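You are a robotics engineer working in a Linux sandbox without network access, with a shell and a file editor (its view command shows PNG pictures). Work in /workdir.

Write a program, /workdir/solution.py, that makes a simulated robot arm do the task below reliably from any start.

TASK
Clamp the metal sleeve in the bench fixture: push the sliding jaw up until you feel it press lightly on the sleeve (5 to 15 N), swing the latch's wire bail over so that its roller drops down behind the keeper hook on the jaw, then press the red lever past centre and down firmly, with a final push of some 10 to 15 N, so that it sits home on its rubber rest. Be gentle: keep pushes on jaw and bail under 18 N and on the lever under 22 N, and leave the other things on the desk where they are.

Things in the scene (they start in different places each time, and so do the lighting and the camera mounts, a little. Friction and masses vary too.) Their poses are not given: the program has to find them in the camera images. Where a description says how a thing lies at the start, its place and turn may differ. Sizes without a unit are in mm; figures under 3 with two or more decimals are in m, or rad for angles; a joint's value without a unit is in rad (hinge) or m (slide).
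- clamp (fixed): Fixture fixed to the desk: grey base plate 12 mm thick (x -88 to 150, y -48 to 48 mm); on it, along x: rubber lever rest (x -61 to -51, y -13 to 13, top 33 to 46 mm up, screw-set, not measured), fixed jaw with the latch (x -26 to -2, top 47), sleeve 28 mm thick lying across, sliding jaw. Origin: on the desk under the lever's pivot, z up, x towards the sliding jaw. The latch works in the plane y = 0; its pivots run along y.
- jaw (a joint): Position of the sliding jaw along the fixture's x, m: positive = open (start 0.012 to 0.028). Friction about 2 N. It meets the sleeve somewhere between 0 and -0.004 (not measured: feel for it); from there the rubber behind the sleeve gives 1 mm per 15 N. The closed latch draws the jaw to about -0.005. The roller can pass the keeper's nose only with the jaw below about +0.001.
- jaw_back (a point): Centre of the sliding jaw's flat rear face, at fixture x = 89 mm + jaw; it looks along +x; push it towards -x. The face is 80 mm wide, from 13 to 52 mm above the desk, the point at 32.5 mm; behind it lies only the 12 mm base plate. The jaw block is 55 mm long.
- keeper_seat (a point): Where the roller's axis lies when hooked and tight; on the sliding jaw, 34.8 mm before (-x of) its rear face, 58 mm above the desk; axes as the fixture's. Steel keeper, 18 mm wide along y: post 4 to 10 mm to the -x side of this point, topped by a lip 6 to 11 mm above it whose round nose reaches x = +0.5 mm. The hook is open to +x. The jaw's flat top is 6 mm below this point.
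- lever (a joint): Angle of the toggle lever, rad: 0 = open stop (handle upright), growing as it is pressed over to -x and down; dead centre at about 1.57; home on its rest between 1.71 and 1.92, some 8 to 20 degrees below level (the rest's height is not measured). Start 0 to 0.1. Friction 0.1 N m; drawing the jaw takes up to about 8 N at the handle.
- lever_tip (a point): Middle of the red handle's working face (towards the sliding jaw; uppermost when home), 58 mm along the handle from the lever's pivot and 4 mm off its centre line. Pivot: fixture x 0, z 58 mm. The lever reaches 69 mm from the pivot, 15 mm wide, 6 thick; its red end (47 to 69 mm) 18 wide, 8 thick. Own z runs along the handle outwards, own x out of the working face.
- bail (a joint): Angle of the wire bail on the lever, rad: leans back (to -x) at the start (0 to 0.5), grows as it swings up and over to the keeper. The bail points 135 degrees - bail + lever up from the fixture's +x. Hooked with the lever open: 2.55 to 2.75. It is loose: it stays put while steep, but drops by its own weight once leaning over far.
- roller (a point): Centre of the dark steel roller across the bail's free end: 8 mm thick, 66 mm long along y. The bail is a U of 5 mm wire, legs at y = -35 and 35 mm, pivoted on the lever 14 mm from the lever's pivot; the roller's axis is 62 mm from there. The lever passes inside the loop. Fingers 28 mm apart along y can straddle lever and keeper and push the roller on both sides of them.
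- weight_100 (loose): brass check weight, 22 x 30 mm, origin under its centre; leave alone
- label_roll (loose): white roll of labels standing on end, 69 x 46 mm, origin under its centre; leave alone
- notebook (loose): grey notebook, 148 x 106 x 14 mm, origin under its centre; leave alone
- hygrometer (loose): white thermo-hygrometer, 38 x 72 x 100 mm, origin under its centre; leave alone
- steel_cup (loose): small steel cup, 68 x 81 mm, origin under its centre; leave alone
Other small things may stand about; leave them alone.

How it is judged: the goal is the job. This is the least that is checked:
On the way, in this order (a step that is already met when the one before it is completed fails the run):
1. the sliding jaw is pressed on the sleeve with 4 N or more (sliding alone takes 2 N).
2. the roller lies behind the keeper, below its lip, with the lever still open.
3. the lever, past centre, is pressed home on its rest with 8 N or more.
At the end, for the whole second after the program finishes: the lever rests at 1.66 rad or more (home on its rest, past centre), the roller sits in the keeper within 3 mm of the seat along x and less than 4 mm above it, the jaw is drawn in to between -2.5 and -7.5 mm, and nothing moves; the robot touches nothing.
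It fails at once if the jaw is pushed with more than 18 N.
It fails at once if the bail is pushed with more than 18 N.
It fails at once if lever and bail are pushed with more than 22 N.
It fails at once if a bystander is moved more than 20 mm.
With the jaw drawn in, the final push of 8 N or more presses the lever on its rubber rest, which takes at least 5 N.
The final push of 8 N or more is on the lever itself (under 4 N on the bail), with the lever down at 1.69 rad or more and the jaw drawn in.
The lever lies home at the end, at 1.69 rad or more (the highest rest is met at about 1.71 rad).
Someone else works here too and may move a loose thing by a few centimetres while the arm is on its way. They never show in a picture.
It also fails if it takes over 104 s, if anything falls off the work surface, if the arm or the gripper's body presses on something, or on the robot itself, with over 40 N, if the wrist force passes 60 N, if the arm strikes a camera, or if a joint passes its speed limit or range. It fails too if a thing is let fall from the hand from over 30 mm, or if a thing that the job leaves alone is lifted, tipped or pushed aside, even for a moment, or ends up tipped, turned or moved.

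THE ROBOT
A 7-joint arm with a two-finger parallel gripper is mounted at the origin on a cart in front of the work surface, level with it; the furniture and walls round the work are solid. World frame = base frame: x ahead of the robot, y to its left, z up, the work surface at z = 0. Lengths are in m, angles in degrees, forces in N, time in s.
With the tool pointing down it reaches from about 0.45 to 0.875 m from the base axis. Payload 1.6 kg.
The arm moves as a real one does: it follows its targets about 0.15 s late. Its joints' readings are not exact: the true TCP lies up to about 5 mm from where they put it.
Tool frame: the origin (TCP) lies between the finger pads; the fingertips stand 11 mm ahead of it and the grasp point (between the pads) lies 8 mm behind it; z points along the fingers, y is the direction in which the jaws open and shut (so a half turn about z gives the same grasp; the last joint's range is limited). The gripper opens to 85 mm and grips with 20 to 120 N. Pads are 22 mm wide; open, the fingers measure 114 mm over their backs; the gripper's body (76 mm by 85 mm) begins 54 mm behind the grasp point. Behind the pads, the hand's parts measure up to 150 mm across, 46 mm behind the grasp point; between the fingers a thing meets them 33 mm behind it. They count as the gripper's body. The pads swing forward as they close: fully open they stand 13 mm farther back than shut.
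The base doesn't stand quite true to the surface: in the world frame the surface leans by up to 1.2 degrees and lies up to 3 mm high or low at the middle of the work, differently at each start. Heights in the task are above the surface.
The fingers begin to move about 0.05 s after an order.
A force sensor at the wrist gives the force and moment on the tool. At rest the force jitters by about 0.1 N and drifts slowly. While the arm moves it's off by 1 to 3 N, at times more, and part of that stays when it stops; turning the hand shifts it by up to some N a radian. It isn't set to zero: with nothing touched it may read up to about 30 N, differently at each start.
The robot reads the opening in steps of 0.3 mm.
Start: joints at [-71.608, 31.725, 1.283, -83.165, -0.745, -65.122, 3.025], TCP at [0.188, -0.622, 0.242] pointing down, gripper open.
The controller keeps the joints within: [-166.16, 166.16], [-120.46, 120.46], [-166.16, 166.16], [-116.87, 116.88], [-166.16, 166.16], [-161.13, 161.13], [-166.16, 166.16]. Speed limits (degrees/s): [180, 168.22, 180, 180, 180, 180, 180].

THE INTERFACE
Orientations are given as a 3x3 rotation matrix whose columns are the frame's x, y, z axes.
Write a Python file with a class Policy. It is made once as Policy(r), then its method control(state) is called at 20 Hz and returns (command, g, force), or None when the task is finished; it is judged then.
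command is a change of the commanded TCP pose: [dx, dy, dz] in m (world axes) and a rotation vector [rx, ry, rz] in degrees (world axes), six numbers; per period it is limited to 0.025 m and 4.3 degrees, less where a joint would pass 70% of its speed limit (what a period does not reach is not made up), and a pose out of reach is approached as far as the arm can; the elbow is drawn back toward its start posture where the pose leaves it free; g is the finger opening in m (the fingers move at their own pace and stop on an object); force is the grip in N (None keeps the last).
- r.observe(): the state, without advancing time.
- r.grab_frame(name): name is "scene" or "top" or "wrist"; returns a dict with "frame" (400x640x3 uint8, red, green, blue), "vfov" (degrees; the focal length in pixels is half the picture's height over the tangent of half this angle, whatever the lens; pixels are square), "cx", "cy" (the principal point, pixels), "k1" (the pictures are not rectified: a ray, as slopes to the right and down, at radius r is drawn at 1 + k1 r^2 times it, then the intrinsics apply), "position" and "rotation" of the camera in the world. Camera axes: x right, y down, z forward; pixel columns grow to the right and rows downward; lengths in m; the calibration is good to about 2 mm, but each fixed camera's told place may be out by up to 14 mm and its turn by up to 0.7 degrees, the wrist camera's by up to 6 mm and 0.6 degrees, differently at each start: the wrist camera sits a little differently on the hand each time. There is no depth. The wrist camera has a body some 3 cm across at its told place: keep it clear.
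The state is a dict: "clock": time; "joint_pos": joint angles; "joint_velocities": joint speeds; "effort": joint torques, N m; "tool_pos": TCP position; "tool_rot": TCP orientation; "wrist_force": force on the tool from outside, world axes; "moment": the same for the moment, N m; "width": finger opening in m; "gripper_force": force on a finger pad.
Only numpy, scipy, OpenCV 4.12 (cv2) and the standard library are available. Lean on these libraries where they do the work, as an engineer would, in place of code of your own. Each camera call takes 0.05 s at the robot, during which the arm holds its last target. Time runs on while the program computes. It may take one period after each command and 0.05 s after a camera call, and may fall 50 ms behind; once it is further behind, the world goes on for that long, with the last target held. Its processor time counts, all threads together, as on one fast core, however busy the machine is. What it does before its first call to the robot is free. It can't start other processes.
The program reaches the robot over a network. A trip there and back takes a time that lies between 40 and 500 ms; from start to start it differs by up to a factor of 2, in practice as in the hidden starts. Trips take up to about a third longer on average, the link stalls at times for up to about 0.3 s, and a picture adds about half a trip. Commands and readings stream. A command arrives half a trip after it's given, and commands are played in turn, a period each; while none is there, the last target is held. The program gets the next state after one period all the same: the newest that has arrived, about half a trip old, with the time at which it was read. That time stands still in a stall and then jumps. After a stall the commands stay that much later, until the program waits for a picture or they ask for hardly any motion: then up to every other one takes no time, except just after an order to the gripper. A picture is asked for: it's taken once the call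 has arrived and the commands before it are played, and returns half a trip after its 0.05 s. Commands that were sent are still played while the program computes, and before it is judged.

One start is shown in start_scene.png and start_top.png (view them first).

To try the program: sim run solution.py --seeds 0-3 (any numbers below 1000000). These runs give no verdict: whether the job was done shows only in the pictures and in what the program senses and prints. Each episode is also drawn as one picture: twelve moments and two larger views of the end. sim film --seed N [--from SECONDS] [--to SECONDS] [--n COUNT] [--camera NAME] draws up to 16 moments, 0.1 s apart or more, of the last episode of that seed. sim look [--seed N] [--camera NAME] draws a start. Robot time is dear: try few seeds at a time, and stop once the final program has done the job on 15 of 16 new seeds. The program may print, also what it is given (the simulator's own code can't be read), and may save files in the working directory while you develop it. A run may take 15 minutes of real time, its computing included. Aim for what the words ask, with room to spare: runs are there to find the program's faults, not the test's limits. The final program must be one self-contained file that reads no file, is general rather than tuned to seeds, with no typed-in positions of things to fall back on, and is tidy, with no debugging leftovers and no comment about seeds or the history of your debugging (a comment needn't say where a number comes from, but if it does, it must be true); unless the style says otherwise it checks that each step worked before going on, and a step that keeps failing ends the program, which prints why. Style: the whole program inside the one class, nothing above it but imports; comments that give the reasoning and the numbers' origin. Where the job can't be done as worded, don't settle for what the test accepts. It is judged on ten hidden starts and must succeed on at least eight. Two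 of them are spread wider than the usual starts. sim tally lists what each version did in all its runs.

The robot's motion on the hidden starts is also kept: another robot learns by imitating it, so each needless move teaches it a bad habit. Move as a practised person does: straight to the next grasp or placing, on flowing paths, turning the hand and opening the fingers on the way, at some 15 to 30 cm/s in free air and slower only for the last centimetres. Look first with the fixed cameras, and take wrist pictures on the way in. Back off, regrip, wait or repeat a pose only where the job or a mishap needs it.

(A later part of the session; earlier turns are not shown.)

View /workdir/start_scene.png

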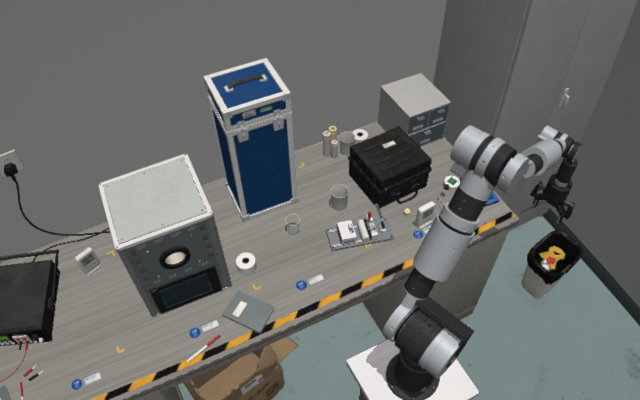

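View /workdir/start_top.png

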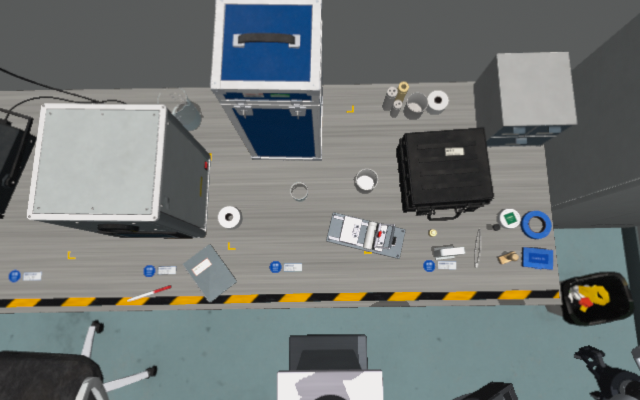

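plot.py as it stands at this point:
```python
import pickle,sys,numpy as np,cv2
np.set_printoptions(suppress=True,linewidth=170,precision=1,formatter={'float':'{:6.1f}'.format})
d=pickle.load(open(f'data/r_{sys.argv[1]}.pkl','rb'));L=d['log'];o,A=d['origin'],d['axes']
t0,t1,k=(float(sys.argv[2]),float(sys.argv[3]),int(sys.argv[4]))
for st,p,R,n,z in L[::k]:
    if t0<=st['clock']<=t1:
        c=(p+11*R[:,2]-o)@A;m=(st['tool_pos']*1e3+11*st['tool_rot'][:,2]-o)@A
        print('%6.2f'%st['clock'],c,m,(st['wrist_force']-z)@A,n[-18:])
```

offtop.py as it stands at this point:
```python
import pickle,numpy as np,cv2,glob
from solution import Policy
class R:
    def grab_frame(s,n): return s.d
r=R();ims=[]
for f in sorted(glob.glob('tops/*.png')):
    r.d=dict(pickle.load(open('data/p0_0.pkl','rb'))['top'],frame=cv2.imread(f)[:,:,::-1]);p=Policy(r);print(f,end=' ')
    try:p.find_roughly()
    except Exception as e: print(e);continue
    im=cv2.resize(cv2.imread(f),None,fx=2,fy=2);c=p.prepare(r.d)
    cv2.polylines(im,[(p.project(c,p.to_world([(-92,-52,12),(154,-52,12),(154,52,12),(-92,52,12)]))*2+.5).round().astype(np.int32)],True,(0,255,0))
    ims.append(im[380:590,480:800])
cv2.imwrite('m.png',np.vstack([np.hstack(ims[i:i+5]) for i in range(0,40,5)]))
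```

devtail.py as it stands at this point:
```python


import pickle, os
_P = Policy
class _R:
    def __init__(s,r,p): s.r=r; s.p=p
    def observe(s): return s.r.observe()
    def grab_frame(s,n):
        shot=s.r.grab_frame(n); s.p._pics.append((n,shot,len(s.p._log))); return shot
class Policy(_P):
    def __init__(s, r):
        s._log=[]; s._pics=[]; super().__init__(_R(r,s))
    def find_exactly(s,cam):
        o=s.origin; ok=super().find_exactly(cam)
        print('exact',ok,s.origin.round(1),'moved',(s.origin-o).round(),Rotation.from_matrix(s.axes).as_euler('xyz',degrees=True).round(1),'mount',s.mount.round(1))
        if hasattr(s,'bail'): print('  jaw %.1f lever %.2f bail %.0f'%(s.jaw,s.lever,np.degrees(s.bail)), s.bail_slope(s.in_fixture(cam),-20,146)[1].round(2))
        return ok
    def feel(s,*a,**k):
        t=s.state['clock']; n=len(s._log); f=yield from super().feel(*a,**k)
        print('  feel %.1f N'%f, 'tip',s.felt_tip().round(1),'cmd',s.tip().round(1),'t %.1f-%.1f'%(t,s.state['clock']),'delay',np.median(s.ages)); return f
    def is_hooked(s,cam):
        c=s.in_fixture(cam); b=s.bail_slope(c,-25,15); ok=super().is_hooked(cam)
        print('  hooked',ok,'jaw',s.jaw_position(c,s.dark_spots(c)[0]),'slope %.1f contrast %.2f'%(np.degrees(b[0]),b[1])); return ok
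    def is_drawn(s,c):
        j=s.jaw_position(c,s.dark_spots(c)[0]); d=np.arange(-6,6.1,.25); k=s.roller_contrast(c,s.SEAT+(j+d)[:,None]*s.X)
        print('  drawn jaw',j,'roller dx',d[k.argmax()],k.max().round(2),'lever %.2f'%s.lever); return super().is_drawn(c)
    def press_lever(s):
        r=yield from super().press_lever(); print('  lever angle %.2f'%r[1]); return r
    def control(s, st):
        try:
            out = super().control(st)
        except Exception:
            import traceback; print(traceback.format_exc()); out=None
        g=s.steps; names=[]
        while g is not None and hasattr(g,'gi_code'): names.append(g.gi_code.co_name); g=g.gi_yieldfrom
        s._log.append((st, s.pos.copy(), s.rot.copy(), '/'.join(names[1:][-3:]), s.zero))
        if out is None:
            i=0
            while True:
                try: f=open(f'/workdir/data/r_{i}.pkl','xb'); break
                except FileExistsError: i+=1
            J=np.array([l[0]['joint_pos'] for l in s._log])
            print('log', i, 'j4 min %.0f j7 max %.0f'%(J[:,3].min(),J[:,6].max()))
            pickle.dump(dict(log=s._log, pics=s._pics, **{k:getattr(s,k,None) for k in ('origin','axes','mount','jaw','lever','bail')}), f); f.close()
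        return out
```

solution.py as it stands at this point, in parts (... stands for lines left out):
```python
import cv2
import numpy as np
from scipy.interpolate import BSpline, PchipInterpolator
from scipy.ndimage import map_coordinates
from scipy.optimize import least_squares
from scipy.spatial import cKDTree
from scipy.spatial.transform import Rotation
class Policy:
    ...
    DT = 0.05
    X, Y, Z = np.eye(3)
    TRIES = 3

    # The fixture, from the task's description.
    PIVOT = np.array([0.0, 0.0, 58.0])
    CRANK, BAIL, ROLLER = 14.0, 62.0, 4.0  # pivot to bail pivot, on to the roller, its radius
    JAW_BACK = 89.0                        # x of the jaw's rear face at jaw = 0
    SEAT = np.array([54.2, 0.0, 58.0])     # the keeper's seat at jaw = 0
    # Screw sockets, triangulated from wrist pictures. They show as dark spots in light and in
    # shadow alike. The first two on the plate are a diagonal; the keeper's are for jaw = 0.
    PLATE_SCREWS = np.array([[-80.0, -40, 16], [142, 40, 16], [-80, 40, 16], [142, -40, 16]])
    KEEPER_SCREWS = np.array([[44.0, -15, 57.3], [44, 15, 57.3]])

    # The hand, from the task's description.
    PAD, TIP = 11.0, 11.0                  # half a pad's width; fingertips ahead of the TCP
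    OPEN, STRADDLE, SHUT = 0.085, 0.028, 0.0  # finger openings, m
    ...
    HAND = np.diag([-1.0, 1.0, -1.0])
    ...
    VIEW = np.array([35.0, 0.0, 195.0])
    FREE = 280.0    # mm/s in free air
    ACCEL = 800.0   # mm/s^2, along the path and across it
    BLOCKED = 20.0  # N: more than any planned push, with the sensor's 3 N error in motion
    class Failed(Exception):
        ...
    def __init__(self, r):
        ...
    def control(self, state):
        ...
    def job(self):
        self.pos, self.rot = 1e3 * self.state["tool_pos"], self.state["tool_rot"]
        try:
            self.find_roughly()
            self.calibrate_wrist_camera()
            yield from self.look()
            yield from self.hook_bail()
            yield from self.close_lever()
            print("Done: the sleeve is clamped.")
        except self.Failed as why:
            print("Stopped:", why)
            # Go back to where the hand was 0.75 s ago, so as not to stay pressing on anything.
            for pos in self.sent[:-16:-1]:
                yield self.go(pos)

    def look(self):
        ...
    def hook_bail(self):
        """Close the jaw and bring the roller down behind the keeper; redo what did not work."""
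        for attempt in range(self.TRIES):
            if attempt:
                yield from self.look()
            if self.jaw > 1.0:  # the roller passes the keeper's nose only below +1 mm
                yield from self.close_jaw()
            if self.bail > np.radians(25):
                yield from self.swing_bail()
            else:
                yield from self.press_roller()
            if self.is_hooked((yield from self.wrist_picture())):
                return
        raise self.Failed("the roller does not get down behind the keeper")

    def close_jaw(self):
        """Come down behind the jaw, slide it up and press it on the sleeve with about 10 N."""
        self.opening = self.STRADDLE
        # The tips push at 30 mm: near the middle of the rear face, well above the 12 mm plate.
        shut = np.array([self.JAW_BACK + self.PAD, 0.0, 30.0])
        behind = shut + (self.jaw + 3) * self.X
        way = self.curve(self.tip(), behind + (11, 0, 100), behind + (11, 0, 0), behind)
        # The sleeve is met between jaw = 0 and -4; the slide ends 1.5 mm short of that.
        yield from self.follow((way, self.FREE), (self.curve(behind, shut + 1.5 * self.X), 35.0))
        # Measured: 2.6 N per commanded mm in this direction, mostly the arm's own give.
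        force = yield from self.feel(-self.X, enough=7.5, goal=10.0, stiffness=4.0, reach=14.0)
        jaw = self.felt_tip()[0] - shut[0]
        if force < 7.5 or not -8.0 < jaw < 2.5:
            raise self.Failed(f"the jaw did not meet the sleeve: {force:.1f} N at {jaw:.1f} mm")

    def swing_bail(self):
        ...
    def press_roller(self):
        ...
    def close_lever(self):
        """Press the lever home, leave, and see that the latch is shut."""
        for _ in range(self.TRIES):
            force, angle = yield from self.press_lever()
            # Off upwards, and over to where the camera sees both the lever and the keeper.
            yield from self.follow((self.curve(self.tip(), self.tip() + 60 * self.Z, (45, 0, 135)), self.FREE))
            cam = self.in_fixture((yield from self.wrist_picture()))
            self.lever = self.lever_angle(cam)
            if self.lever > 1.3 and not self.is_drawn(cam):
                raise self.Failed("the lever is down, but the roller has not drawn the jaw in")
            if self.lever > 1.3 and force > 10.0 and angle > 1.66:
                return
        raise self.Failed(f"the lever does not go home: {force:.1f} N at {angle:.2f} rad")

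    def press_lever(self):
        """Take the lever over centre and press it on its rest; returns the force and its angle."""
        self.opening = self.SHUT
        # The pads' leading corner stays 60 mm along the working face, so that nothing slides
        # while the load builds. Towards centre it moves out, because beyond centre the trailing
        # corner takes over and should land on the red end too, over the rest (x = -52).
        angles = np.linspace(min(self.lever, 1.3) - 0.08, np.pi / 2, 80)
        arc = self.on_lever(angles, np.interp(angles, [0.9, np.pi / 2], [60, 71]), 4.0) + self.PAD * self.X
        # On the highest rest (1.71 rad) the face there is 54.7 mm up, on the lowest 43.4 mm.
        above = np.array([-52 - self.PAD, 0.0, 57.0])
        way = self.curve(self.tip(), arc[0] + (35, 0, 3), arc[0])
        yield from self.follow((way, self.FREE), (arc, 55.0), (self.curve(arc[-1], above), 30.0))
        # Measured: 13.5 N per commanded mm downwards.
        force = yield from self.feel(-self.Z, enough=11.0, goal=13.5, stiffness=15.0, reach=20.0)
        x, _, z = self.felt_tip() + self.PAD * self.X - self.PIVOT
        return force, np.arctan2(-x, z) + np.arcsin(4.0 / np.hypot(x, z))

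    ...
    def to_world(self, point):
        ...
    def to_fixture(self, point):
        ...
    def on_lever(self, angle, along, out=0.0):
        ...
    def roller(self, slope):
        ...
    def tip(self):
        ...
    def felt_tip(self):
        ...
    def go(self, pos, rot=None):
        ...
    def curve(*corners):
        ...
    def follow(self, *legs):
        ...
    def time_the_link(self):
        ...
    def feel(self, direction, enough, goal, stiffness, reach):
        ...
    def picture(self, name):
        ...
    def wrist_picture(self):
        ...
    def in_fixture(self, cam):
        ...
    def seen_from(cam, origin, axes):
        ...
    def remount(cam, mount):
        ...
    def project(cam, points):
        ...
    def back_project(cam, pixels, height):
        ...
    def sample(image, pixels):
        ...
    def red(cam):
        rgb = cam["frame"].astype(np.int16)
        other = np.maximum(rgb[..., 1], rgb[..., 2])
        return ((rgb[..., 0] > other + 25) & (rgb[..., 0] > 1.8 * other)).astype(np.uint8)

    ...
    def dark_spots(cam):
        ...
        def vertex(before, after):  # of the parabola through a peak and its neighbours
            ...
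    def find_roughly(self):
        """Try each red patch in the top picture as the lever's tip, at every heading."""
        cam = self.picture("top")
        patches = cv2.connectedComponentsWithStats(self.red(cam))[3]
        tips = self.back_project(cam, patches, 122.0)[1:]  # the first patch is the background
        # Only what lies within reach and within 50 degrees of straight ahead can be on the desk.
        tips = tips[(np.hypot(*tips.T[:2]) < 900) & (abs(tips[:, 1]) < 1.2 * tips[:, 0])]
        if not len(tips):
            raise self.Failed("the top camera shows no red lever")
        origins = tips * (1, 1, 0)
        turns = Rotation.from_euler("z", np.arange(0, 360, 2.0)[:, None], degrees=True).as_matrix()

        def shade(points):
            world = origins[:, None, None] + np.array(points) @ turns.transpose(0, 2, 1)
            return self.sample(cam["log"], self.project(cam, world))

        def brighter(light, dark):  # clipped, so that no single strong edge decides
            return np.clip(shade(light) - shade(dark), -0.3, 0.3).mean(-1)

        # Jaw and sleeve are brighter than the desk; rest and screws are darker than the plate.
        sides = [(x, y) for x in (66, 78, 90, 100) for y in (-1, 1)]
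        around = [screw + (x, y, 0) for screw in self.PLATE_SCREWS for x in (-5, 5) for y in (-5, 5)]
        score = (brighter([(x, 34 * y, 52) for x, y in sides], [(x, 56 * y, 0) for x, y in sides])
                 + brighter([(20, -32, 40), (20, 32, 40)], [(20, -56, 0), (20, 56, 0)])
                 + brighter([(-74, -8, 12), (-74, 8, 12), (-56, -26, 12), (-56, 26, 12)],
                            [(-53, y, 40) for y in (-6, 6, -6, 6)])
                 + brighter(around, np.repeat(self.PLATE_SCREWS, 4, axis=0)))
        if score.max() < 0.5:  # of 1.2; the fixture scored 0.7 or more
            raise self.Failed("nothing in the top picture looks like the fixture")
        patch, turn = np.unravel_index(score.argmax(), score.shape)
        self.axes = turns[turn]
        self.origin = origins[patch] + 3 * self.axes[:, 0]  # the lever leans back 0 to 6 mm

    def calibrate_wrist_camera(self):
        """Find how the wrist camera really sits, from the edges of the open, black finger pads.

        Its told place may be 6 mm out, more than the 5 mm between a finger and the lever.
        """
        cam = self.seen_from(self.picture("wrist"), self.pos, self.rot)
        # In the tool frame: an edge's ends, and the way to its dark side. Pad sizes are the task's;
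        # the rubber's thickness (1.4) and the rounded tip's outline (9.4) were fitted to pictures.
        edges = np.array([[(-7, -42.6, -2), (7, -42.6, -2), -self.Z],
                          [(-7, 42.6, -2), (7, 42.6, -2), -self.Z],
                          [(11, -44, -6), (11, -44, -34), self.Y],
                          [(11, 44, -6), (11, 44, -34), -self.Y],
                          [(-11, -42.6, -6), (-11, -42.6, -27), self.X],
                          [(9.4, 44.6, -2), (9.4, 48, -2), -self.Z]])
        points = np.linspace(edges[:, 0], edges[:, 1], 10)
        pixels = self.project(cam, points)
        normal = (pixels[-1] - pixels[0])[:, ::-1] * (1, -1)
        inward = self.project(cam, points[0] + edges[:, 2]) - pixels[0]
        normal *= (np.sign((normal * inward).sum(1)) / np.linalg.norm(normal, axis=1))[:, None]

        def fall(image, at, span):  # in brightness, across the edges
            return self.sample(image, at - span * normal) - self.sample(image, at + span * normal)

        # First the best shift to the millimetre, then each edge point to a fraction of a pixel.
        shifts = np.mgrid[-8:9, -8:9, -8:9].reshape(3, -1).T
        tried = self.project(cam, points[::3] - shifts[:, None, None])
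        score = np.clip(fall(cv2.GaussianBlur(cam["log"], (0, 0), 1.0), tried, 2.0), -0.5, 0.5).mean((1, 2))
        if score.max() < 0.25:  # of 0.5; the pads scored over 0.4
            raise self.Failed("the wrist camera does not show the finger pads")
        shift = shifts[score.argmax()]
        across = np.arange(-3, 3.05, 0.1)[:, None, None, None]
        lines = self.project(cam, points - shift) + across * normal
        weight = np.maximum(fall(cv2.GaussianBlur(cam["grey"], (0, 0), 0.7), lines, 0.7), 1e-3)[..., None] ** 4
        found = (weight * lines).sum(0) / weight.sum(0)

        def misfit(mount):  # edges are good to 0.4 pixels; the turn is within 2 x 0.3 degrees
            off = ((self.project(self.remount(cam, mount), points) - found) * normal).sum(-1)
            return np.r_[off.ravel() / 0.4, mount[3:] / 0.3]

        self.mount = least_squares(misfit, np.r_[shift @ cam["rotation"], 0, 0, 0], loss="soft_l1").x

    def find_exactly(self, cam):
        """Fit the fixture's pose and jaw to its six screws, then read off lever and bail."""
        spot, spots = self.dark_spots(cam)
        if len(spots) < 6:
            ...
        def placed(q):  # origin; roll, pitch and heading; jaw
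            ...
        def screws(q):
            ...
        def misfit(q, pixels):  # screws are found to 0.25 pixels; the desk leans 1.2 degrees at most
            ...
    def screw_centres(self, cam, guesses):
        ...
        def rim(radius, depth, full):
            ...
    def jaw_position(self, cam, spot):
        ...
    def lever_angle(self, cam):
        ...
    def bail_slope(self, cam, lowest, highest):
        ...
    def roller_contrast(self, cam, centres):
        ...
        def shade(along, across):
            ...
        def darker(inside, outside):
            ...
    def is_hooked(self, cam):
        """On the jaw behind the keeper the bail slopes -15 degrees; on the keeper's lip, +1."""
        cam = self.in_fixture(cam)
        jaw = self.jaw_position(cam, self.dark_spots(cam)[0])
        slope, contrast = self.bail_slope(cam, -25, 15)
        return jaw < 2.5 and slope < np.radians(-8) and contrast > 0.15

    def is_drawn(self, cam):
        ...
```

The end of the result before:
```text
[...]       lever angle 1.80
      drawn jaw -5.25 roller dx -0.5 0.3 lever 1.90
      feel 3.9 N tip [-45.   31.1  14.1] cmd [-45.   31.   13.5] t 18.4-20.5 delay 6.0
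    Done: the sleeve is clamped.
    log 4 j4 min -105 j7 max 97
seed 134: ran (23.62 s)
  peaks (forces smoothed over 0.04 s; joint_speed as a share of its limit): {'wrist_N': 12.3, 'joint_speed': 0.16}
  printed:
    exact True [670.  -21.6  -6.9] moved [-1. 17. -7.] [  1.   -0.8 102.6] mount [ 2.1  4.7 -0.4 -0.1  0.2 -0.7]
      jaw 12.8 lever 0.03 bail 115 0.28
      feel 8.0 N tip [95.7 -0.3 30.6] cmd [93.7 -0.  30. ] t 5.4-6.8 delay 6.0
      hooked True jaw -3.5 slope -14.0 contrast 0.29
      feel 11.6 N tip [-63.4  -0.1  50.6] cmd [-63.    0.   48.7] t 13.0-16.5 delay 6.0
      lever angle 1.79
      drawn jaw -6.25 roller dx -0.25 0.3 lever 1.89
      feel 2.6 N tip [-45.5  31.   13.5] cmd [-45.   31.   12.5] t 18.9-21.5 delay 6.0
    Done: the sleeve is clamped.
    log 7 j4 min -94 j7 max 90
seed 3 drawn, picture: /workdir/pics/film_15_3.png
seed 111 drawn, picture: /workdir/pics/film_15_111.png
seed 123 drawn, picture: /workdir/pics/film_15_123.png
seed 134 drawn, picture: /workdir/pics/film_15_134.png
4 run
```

```bash
cd /workdir; cat > trk.py <<'E'
import pickle,sys,numpy as np
from scipy.spatial.transform import Rotation as Ro
np.set_printoptions(suppress=True,linewidth=170,formatter={'float':'{:7.1f}'.format})
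d=pickle.load(open(f'data/r_{sys.argv[1]}.pkl','rb'));L=d['log'];o,A=d['origin'],d['axes']
for i in range(7,len(L),4):
    st=L[i][0];_,p,R,n,z=L[i-7]
    if st['joint_pos'][3]<float(sys.argv[2]):
        m=(st['tool_pos']*1e3+11*st['tool_rot'][:,2]-o)@A
        print('%6.2f'%st['clock'],m,m-(p+11*R[:,2]-o)@A,Ro.from_matrix(st['tool_rot']@R.T).as_rotvec(degrees=True),st['joint_pos'],n[-18:])
print(min(l[0]['joint_pos'][3] for l in L))
E
python3 trk.py 5 -114; python3 plot.py 5 5 7 1
```

View /workdir/pics/film_15_123.png

```text
  2.82 [ -149.0    53.3   211.2] [    3.2    -1.7     1.0] [   -0.1    -0.1     0.0] [  -17.8    13.4     0.4  -114.9    -0.1   -51.6    63.8] look/follow
  3.02 [  -97.4    34.6   208.1] [    2.9    -1.4     1.6] [   -0.1    -0.2     0.0] [   -9.9    13.4    -0.6  -115.6     0.1   -50.8    71.4] look/follow
  3.22 [  -45.1    17.8   204.3] [    2.8    -1.3     1.9] [   -0.1    -0.2     0.0] [   -2.4    13.8    -1.1  -115.8     0.3   -50.2    79.2] look/follow
  3.42 [    1.1     6.3   199.6] [    0.4     1.3     1.2] [    0.0    -0.1     0.0] [    3.2    14.5    -0.5  -115.8     0.2   -49.7    86.1] look/follow
  3.88 [   23.3    -1.0   196.9] [    1.6    -0.3     0.3] [   -0.1    -0.0    -0.1] [    6.2    15.2    -0.6  -115.3     0.1   -49.5    89.5] look/follow
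  4.08 [   24.2    -1.5   196.3] [   -0.1    -0.2     0.0] [   -0.1    -0.1    -0.0] [    6.5    15.3    -0.8  -115.3     0.1   -49.4    89.6] look/wrist_picture
  4.28 [   37.9    -2.7   187.5] [    1.1    -1.6    -0.3] [   -0.0    -0.2    -0.1] [    9.7    16.3    -2.6  -115.6     0.9   -48.0    90.6] l/close_jaw/follow
  4.48 [   72.3    -2.6   156.3] [    1.6    -1.9    -1.6] [    0.1    -0.2    -0.0] [   18.6    20.2    -8.4  -116.2     4.2   -43.9    91.4] l/close_jaw/follow
  4.67 [   91.5    -1.7   132.6] [  -10.9    -1.4    19.0] [    0.0    -0.1     0.0] [   23.9    23.5   -12.1  -116.4     7.3   -41.1    90.7] l/close_jaw/follow
  4.88 [  113.5    -2.0    88.8] [   -6.5    -1.9    25.5] [    0.2    -0.2    -0.0] [   29.9    29.7   -16.9  -116.5    14.3   -36.1    86.7] l/close_jaw/follow
  5.08 [  121.1    -0.2    46.3] [    1.4    -0.2    13.7] [   -0.1     0.1     0.1] [   32.3    35.5   -19.1  -116.5    20.8   -32.1    81.5] l/close_jaw/follow
  5.28 [  116.7     0.2    30.7] [    4.0     0.2     0.7] [   -0.1     0.1     0.2] [   32.2    37.6   -19.8  -116.6    23.7   -30.6    78.2] l/close_jaw/follow
  5.47 [  110.2    -0.4    31.0] [    4.3    -0.4     1.0] [    0.0    -0.1     0.1] [   31.5    37.6   -20.1  -116.6    24.4   -30.5    76.8] l/close_jaw/follow
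  5.68 [  102.6    -0.6    31.2] [    1.4    -0.6     1.2] [   -0.0    -0.1    -0.0] [   30.8    37.7   -20.4  -116.6    24.7   -30.5    75.6] lose_jaw/feel/feel
  5.88 [   99.9    -0.5    30.8] [    0.2    -0.5     0.8] [   -0.0    -0.1    -0.0] [   30.6    37.8   -20.6  -116.6    24.8   -30.5    75.2] lose_jaw/feel/feel
  6.08 [   99.1    -0.4    30.5] [    0.3    -0.4     0.5] [   -0.0    -0.1     0.0] [   30.5    37.8   -20.6  -116.6    24.9   -30.5    75.0] lose_jaw/feel/feel
  6.28 [   98.9    -0.4    30.5] [    1.2    -0.4     0.5] [    0.0    -0.0     0.0] [   30.4    37.8   -20.6  -116.6    25.0   -30.6    74.8] lose_jaw/feel/feel
  6.47 [   98.8    -0.4    30.5] [    1.3    -0.4     0.5] [    0.1    -0.0     0.0] [   30.4    37.8   -20.6  -116.6    25.0   -30.6    74.7] lose_jaw/feel/feel
  6.68 [   99.9     1.4    32.1] [   -1.2     1.4     1.1] [   -0.1     0.2    -0.3] [   30.9    37.7   -21.0  -116.6    24.9   -31.1    75.3] /swing_bail/follow
  6.88 [  102.3     1.3    58.6] [   -3.6     1.3     1.6] [   -0.2     0.3    -0.0] [   32.9    35.3   -23.0  -115.7    23.2   -34.6    77.0] /swing_bail/follow
  7.08 [   80.6    -0.1   102.4] [   -1.8    -0.1     0.2] [   -0.0    -0.0     0.2] [   32.5    31.2   -25.8  -114.3    20.4   -39.8    76.6] /swing_bail/follow
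  9.68 [   56.2     0.1    97.0] [   -0.7     0.1     0.2] [   -0.1     0.0     0.0] [   30.0    32.1   -26.8  -114.3    21.8   -39.4    72.4] /swing_bail/follow
  9.88 [   63.8    -0.2    86.7] [   -2.2    -0.2     2.8] [   -0.0    -0.0    -0.1] [   30.6    33.1   -26.4  -114.7    22.9   -38.1    72.5] /swing_bail/follow
 10.35 [   69.0    -0.0    77.3] [   -0.7    -0.0     0.3] [   -0.1     0.0    -0.0] [   30.9    34.1   -26.0  -114.9    23.8   -37.0    72.3] bail/wrist_picture
 10.55 [   67.8     1.6    82.0] [   -0.6     1.6     1.4] [   -0.0     0.3     0.1] [   31.0    33.6   -26.3  -114.8    23.4   -37.8    72.3] press_lever/follow
 19.41 [   -8.9    17.3   108.8] [   -0.6    -1.0     0.5] [   -0.0    -0.2     0.1] [   24.3    31.0   -30.1  -115.0    23.0   -40.4    62.7] close_lever/follow
 19.62 [  -32.0    25.3    77.7] [   -0.2    -1.2    -0.9] [    0.1    -0.2     0.1] [   21.2    34.9   -30.9  -116.1    28.7   -37.2    54.2] close_lever/follow
 19.82 [  -43.2    29.7    41.4] [    0.1    -0.7    -0.3] [   -0.0     0.0     0.0] [   19.8    40.0   -32.0  -116.4    36.4   -34.5    45.6] close_lever/follow
 20.02 [  -45.7    31.6    20.4] [   -0.7     0.6     1.2] [   -0.1     0.2     0.0] [   19.2    42.9   -32.1  -116.5    40.5   -33.1    41.5] close_lever/follow
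 20.22 [  -45.5    30.5    19.0] [   -0.5    -0.5     1.3] [   -0.1    -0.1     0.0] [   19.1    43.0   -32.1  -116.5    41.2   -32.8    40.8] se_lever/feel/feel
 20.42 [  -45.5    30.4    18.6] [   -0.5    -0.6     1.3] [   -0.0    -0.1     0.0] [   19.1    43.1   -32.1  -116.5    41.4   -32.7    40.7] se_lever/feel/feel
 20.61 [  -45.7    30.8    17.7] [   -0.7    -0.2     0.8] [   -0.1    -0.0    -0.0] [   19.1    43.2   -32.1  -116.6    41.4   -32.7    40.6] se_lever/feel/feel
 20.81 [  -45.9    31.0    17.2] [   -0.9    -0.0     0.6] [   -0.1    -0.0    -0.0] [   19.1    43.3   -32.1  -116.6    41.5   -32.7    40.5] se_lever/feel/feel
 21.01 [  -45.6    31.0    16.7] [   -0.6    -0.0     0.5] [   -0.1    -0.0    -0.0] [   19.1    43.3   -32.1  -116.6    41.6   -32.7    40.5] se_lever/feel/feel
 21.22 [  -45.5    31.0    16.3] [   -0.5    -0.0     0.4] [   -0.1    -0.0    -0.0] [   19.1    43.4   -32.1  -116.6    41.7   -32.6    40.4] se_lever/feel/feel
 21.41 [  -45.5    31.0    15.9] [   -0.5    -0.0     0.4] [   -0.1    -0.0    -0.0] [   19.0    43.4   -32.1  -116.6    41.7   -32.6    40.3] se_lever/feel/feel
 21.62 [  -45.5    31.0    15.5] [   -0.5    -0.0     0.4] [   -0.1    -0.0    -0.0] [   19.0    43.5   -32.0  -116.6    41.8   -32.6    40.3] se_lever/feel/feel
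 21.81 [  -45.5    31.0    15.1] [   -0.5    -0.0     0.4] [   -0.1    -0.0    -0.0] [   19.0    43.5   -32.0  -116.6    41.9   -32.5    40.2] se_lever/feel/feel
 22.02 [  -45.5    31.0    14.7] [   -0.5    -0.0     0.4] [   -0.1    -0.0    -0.0] [   19.0    43.6   -32.0  -116.6    42.0   -32.5    40.1] se_lever/feel/feel
 22.22 [  -45.5    30.9    14.4] [   -0.5    -0.1     0.4] [   -0.1    -0.0     0.0] [   19.0    43.6   -32.0  -116.6    42.0   -32.5    40.1] se_lever/feel/feel
 22.42 [  -45.5    30.9    14.3] [   -0.5    -0.1     0.7] [   -0.0    -0.0     0.0] [   19.0    43.6   -32.0  -116.6    42.1   -32.5    40.0] se_lever/feel/feel
 22.62 [  -45.2    31.8    15.5] [   -0.2     0.8     1.1] [    0.0     0.1    -0.2] [   19.1    43.5   -32.2  -116.6    42.0   -32.8    40.3] close_lever/follow
 22.82 [  -46.0    32.2    40.2] [   -1.0     1.2     2.9] [   -0.1     0.2    -0.2] [   21.2    41.6   -35.0  -115.9    39.7   -35.8    42.4] close_lever/follow
 23.02 [  -45.7    31.0    78.7] [   -0.7     0.0     2.4] [   -0.0    -0.0    -0.1] [   24.3    38.5   -38.8  -114.7    36.5   -40.3    45.4] close_lever/follow
-116.64566708579021
  5.03 [ 109.3   -0.0   30.0] [ 120.9   -0.5   53.7] [   0.9    0.6   -0.5] l/close_jaw/follow
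  5.08 [ 107.6   -0.0   30.0] [ 121.1   -0.2   46.3] [   0.6    0.1    0.1] l/close_jaw/follow
  5.13 [ 105.9   -0.0   30.0] [ 120.4    0.1   38.4] [   0.3    0.5   -0.6] l/close_jaw/follow
  5.18 [ 104.2   -0.0   30.0] [ 119.3    0.3   33.9] [  -0.1   -0.3   -0.6] l/close_jaw/follow
  5.23 [ 102.4   -0.0   30.0] [ 118.1    0.4   31.5] [   0.2    0.2   -0.2] l/close_jaw/follow
  5.28 [ 101.5    0.0   30.0] [ 116.7    0.2   30.7] [   0.0   -0.3    0.1] l/close_jaw/follow
  5.33 [ 101.1    0.0   30.0] [ 115.0   -0.2   30.8] [   0.3    0.1    0.5] lose_jaw/feel/feel
  5.38 [ 100.8   -0.0   30.0] [ 113.2   -0.4   30.9] [   1.9   -0.7    0.1] lose_jaw/feel/feel
  5.43 [ 100.4    0.0   30.0] [ 111.6   -0.4   31.0] [   3.1    0.6   -1.0] lose_jaw/feel/feel
  5.47 [ 100.1    0.0   30.0] [ 110.2   -0.4   31.0] [   2.9    0.3   -2.4] lose_jaw/feel/feel
  5.53 [  99.7    0.0   30.0] [ 108.0   -0.5   31.1] [   2.5    0.8   -1.8] lose_jaw/feel/feel
  5.58 [  99.7    0.0   30.0] [ 106.1   -0.5   31.2] [   2.8    0.6   -1.0] lose_jaw/feel/feel
  5.63 [  99.5    0.0   30.0] [ 104.2   -0.6   31.2] [   2.2    0.6   -0.0] lose_jaw/feel/feel
  5.68 [  99.2   -0.0   30.0] [ 102.6   -0.6   31.2] [   1.7    0.8    1.9] lose_jaw/feel/feel
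  5.73 [  98.8    0.0   30.0] [ 101.4   -0.6   31.1] [   2.0    0.7    1.9] lose_jaw/feel/feel
  5.78 [  98.5    0.0   30.0] [ 100.7   -0.6   31.0] [   2.1   -0.3    2.1] lose_jaw/feel/feel
  5.83 [  98.2    0.0   30.0] [ 100.2   -0.5   30.9] [   2.5   -0.3    2.1] lose_jaw/feel/feel
  5.88 [  97.9    0.0   30.0] [  99.9   -0.5   30.8] [   2.7   -0.3    1.9] lose_jaw/feel/feel
  5.92 [  97.7    0.0   30.0] [  99.6   -0.5   30.7] [   2.1   -0.4    1.8] lose_jaw/feel/feel
  5.98 [  97.7    0.0   30.0] [  99.3   -0.5   30.6] [   3.1   -0.7    2.5] lose_jaw/feel/feel
  6.03 [  97.7    0.0   30.0] [  99.2   -0.4   30.6] [   4.1   -1.3    3.4] lose_jaw/feel/feel
  6.08 [  97.5    0.0   30.0] [  99.1   -0.4   30.5] [   4.9   -1.5    4.2] lose_jaw/feel/feel
  6.13 [  97.5    0.0   30.0] [  99.0   -0.4   30.5] [   6.4   -2.1    5.3] lose_jaw/feel/feel
  6.17 [  97.5    0.0   30.0] [  99.0   -0.4   30.5] [   7.2   -2.2    5.7] lose_jaw/feel/feel
  6.23 [  97.4   -0.0   30.0] [  98.9   -0.4   30.5] [   8.0   -1.8    6.0] lose_jaw/feel/feel
  6.28 [  98.5   -0.0   30.1] [  98.9   -0.4   30.5] [   8.5   -1.8    5.8] /swing_bail/follow
  6.33 [ 101.1   -0.0   31.0] [  98.9   -0.4   30.5] [   8.5   -1.8    5.8] /swing_bail/follow
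  6.38 [ 104.0   -0.0   34.0] [  98.9   -0.4   30.5] [   8.9   -1.9    6.1] /swing_bail/follow
  6.43 [ 106.1   -0.0   39.5] [  98.9   -0.4   30.5] [   9.0   -1.7    6.0] /swing_bail/follow
  6.47 [ 106.8   -0.0   47.2] [  98.8   -0.4   30.5] [   9.1   -1.7    6.3] /swing_bail/follow
  6.53 [ 105.9   -0.0   56.9] [  98.8   -0.4   30.5] [   8.6   -1.6    6.0] /swing_bail/follow
  6.58 [ 103.0   -0.0   68.3] [  98.9   -0.4   30.6] [   5.7   -2.5    0.8] /swing_bail/follow
  6.63 [  97.9   -0.0   80.5] [  99.2   -0.0   30.9] [   1.3   -1.0   -0.3] /swing_bail/follow
  6.68 [  91.1   -0.0   91.8] [  99.9    1.4   32.1] [  -0.2   -0.5   -0.8] /swing_bail/follow
  6.73 [  82.4   -0.0  102.2] [ 101.3    2.2   35.3] [   0.9   -0.9   -0.8] /swing_bail/follow
  6.78 [  72.3    0.0  111.6] [ 102.7    2.1   40.9] [   0.9   -1.0   -0.4] /swing_bail/follow
  6.83 [  61.3   -0.0  120.0] [ 103.3    1.7   48.8] [   1.8   -0.7   -0.4] /swing_bail/follow
  6.88 [  49.6   -0.0  127.5] [ 102.3    1.3   58.6] [   0.6   -0.2    0.2] /swing_bail/follow
  6.93 [  37.5    0.0  134.1] [  99.4    1.0   69.5] [   1.7   -0.8    0.9] /swing_bail/follow
  6.97 [  24.9    0.0  140.0] [  95.5    0.6   79.0] [   1.5   -0.4    1.7] /swing_bail/follow
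```

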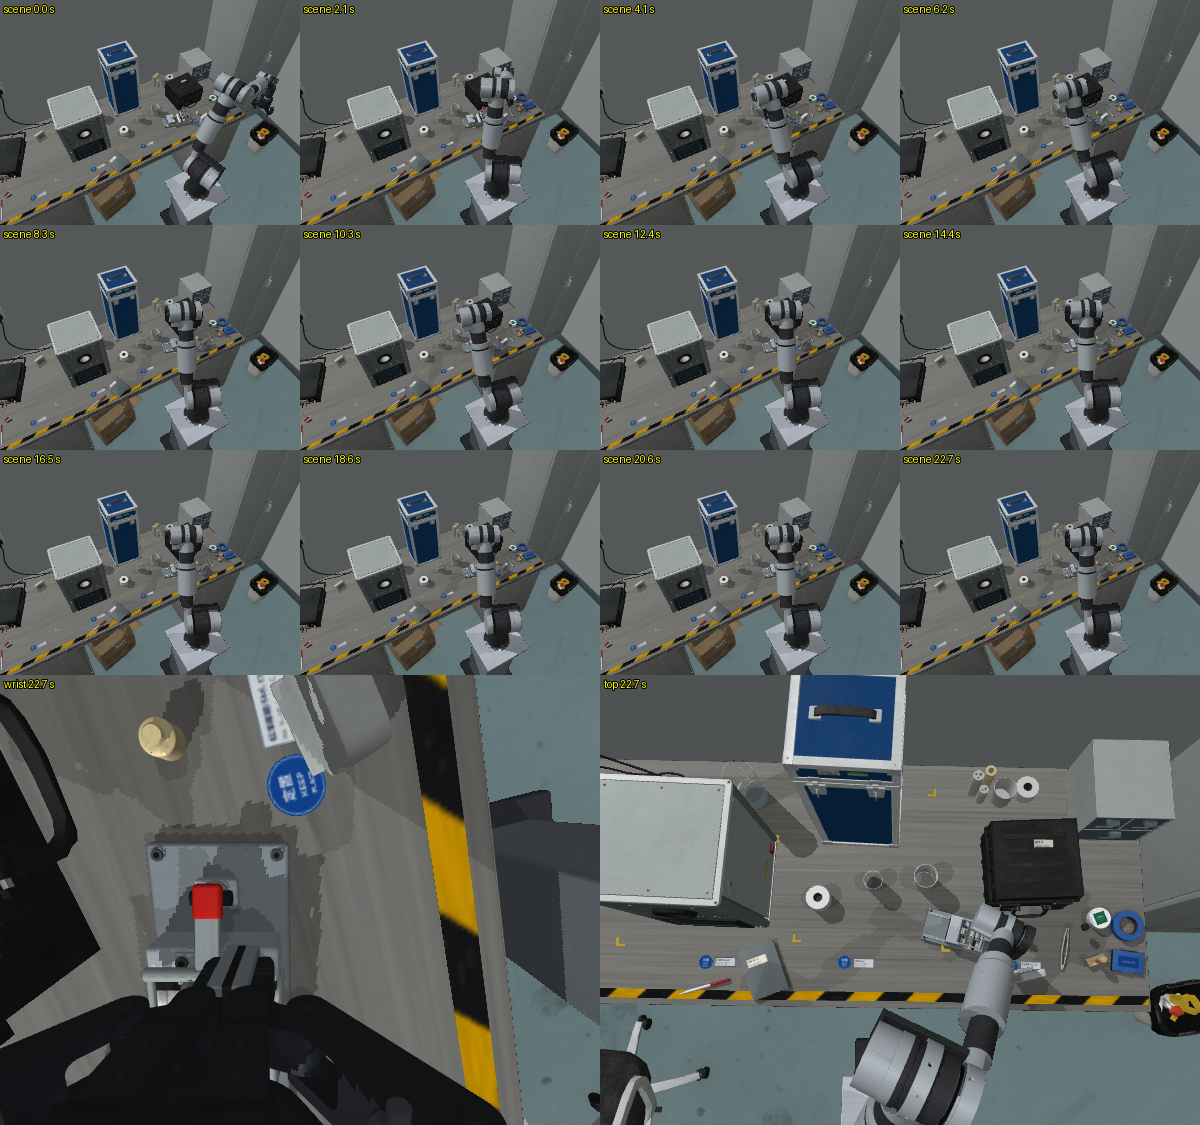

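```bash
cd /workdir; python3 - <<'E'
s=open('solution.py').read()
def rep(a,b):
    global s
    assert s.count(a)==1,a
    s=s.replace(a,b)
rep('''        points = np.linspace(edges[:, 0], edges[:, 1], 10)
''','''        # Touching the plate showed the tips to reach 1.8 mm farther than these edges suggest.
        points = np.linspace(edges[:, 0], edges[:, 1], 10) - 1.8 * self.Z
''')
rep("0.0, 57.0])","0.0, 56.0])");rep("stiffness=15.0, reach=20.0","stiffness=14.0, reach=18.0")
rep("enough=7.5, goal=10.0","enough=8.0, goal=10.5");rep("force < 7.5","force < 8.0")
rep("rgb[..., 0] > 1.8 * other","rgb[..., 0] > 1.45 * other")
rep('''            # Go back to where the hand was 0.75 s ago, so as not to stay pressing on anything.
            for pos in self.sent[:-16:-1]:
                yield self.go(pos)
''','''            # If the hand presses on something, it goes back the way it came in the last second.
            if np.linalg.norm(self.state["wrist_force"] - self.zero) > 4.0:
                for pos in self.sent[:-21:-1]:
                    yield self.go(pos)
''')
rep('''        for attempt in range(self.TRIES):
            if attempt:
                yield from self.look()
            if self.jaw > 1.0:''','''        for _ in range(self.TRIES):
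            if self.jaw > 1.0:''')
rep('''                return
        raise self.Failed("the roller does not get''','''                return
            yield from self.look()  # from higher up, with the fingers out of the way
            if self.jaw <= 1.0 and self.bail < self.HOOKED:
                return
        raise self.Failed("the roller does not get''')
rep('''        """On the jaw behind the keeper the bail slopes -15 degrees; on the keeper's lip, +1."""''','''        """Whether the jaw is still shut and the roller lies on it, behind the keeper."""''')
rep("slope < np.radians(-8)","slope < self.HOOKED")
rep('''    # Screw sockets,''','''    HOOKED = np.radians(-8)                # the bail slopes -15 degrees on the jaw, +1 on the lip
    # Screw sockets,''')
open('solution.py','w').write(s)
E
mkdir -p wr; for s in $(seq 140 219); do f=$(sim look --seed $s --camera top | sed 's/picture: //'); mv $f tops/$s.png; done;  for s in $(seq 140 199); do f=$(sim look --seed $s --camera wrist | sed 's/picture: //'); mv $f wr/$s.png; done
cat > offtop.py <<'E'
import pickle,numpy as np,cv2,glob,sys,solution
src=open('solution.py').read().replace("        if score.max() < 0.5:","        self.sc=np.sort(score.max(1))[::-1][:2]\n        if score.max() < 0.5:").replace("        if score.max() < 0.25:","        self.sc=score.max()\n        if score.max() < 0.25:").replace("        self.mount = least","        self.mf=misfit\n        self.mount = least")
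exec(src);np.set_printoptions(suppress=True,precision=2,linewidth=170)
class R:
    def grab_frame(s,n): return s.d
    def observe(s): return {'wrist_force':0}
r=R();ims=[];D=pickle.load(open('data/p0_0.pkl','rb'));S=[]
for f in sorted(glob.glob('tops/*.png')):
    r.d=dict(D['top'],frame=cv2.imread(f)[:,:,::-1]);p=Policy(r)
    try:p.find_roughly()
    except Exception as e: print(f,e);continue
    S.append((int(f[5:8]),*p.origin[:2],np.degrees(np.arctan2(p.axes[1,0],p.axes[0,0])),p.sc[0],p.sc[1] if len(p.sc)>1 else 0))
    im=cv2.imread(f);c=p.picture('top')
    cv2.polylines(im,[(p.project(c,p.to_world([(-98,-58,12),(160,-58,12),(160,58,12),(-98,58,12)]))).round().astype(np.int32)],True,(0,255,0))
    u,v=p.project(c,p.to_world([30,0,12])).astype(int);ims.append(cv2.resize(im[v-38:v+38,u-55:u+55],None,fx=1.5,fy=1.5))
S=np.array(S);print(S.min(0),S.max(0));print(S[np.argsort(S[:,4])[:6]]);print(S[S[:,1:4].argmin(0)],S[S[:,1:4].argmax(0)])
cv2.imwrite('m.png',np.vstack([np.hstack(ims[i:i+10]) for i in range(0,len(ims)-9,10)]))
M=[]
for f in sorted(glob.glob('wr/*.png')):
    r.d=dict(D['wrist'],frame=cv2.imread(f)[:,:,::-1]);p=Policy(r);p.pos=D['state']['tool_pos']*1e3;p.rot=D['state']['tool_rot']
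    p.calibrate_wrist_camera();M.append((*p.mount,p.sc,p.mf(p.mount).std()))
M=np.array(M);print(M.mean(0),M.std(0),M.min(0),M.max(0),sep='\n')
E
python3 offtop.py
python3 - <<'E'
import pickle,numpy as np
for i in range(2,8):
    d=pickle.load(open(f'/workdir/data/r_{i}.pkl','rb'));A=d['axes']
    F=lambda k:np.array([(l[0]['wrist_force']-l[4])@A for l in d['log'] if k in l[3]])
    print(i,np.median(F('close_jaw/feel')[:10,0]).round(1),np.median(F('press_lever/feel')[8:20,2]).round(1),np.linalg.norm(F('press_lever/follow'),axis=1).max().round(1))
E
```

View /workdir/m.png

```text
[ 100.    434.39 -213.05   64.      0.53    0.23] [219.   683.68 219.08 116.     1.16   0.56]
[[ 190.    514.    -71.97   96.      0.53    0.35]
 [ 219.    513.57   26.91  112.      0.71    0.31]
 [ 117.    514.54 -142.8    82.      0.71    0.29]
 [ 133.    513.87  -65.24   94.      0.76    0.31]
 [ 206.    500.54  -85.75   82.      0.77    0.25]
 [ 162.    571.9    -0.07  102.      0.79    0.28]]
[[ 156.    434.39 -213.05   70.      1.05    0.27]
 [ 156.    434.39 -213.05   70.      1.05    0.27]
 [ 183.    515.92  166.28   64.      0.92    0.34]] [[210.   683.68 -74.1   96.     0.86   0.37]
 [141.   556.95 219.08  80.     0.97   0.31]
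 [214.   456.67 -39.33 116.     0.96   0.3 ]]
[-1.53  1.74 -0.35 -0.04  0.04 -0.18  0.47  0.57]
[2.26 2.23 2.77 0.17 0.23 0.24 0.02 0.16]
[-6.48 -3.   -5.75 -0.35 -0.56 -0.7   0.41  0.37]
[2.72 7.09 4.81 0.44 0.44 0.36 0.5  1.2 ]
2 2.3 -0.1 6.3
3 2.3 -0.0 8.0
4 1.9 0.1 4.8
5 2.1 -0.1 8.6
6 2.3 0.5 4.1
7 1.7 0.2 4.7
```

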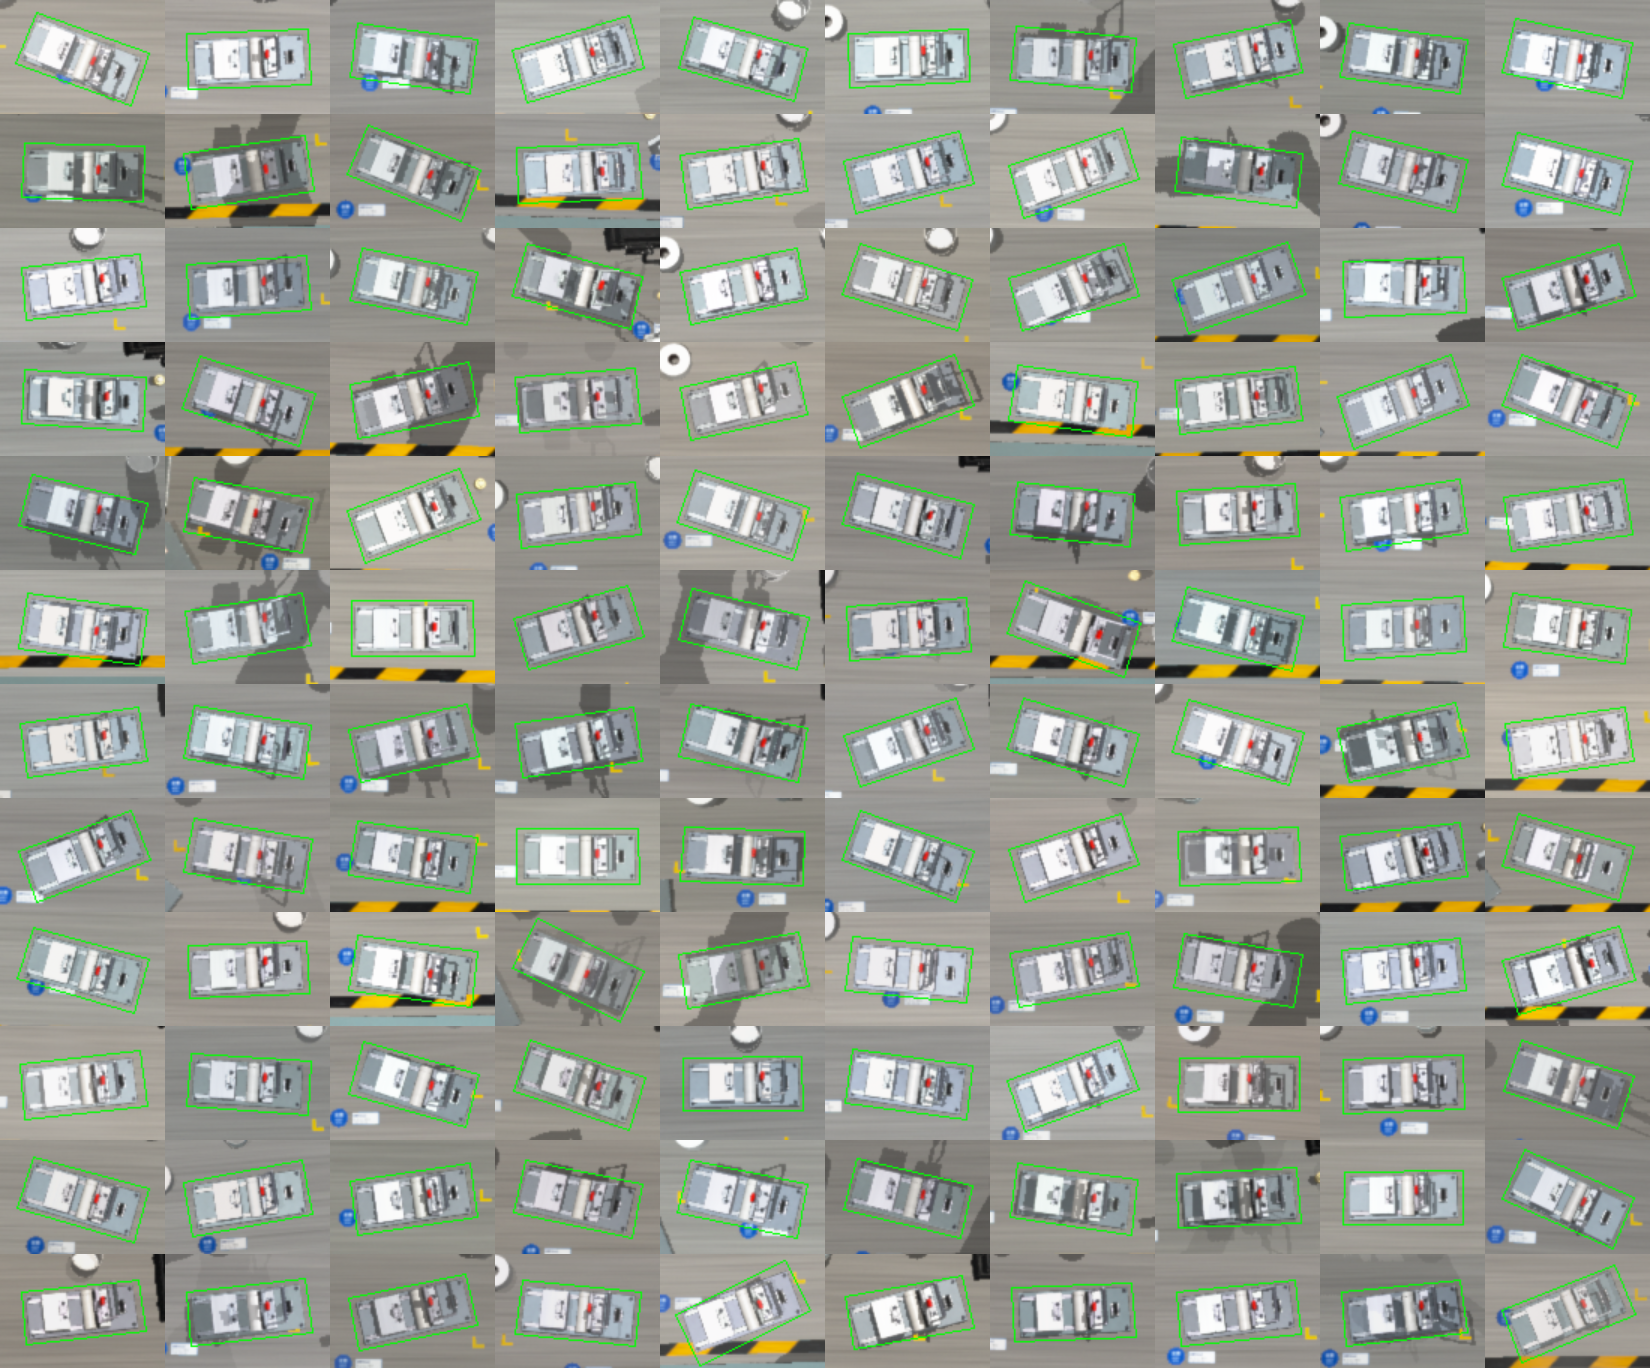

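```bash
cd /workdir; python3 - <<'E'
import cv2,numpy as np,glob
ims=[];o=[]
for f in sorted(glob.glob('tops/*.png')):
    im=cv2.imread(f).astype(int)[180:290,235:420];r=im[...,2]-im[...,:2].max(2);r[im[...,1]>im[...,0]+25]=0
    o.append((r.max(),(r>25).sum(),((r>25)&(im[...,2]>1.45*im[...,:2].max(2))).sum(),f,np.unravel_index(r.argmax(),r.shape)))
o.sort(key=lambda t:t[2])
for t in o[:6]:
    print(t);v,u=t[4];v+=180;u+=235;ims.append(cv2.resize(cv2.imread(t[3])[v-20:v+20,u-30:u+30],None,fx=8,fy=8,interpolation=0))
cv2.imwrite('m.png',np.vstack([np.hstack(ims[:3]),np.hstack(ims[3:])]))
E
```

View /workdir/m.png

```text
(np.int64(194), np.int64(19), np.int64(14), 'tops/107.png', (np.int64(34), np.int64(104)))
(np.int64(202), np.int64(21), np.int64(14), 'tops/119.png', (np.int64(63), np.int64(70)))
(np.int64(168), np.int64(24), np.int64(15), 'tops/100.png', (np.int64(74), np.int64(47)))
(np.int64(203), np.int64(20), np.int64(15), 'tops/101.png', (np.int64(59), np.int64(103)))
(np.int64(164), np.int64(21), np.int64(15), 'tops/144.png', (np.int64(68), np.int64(90)))
(np.int64(136), np.int64(20), np.int64(15), 'tops/219.png', (np.int64(71), np.int64(83)))
```

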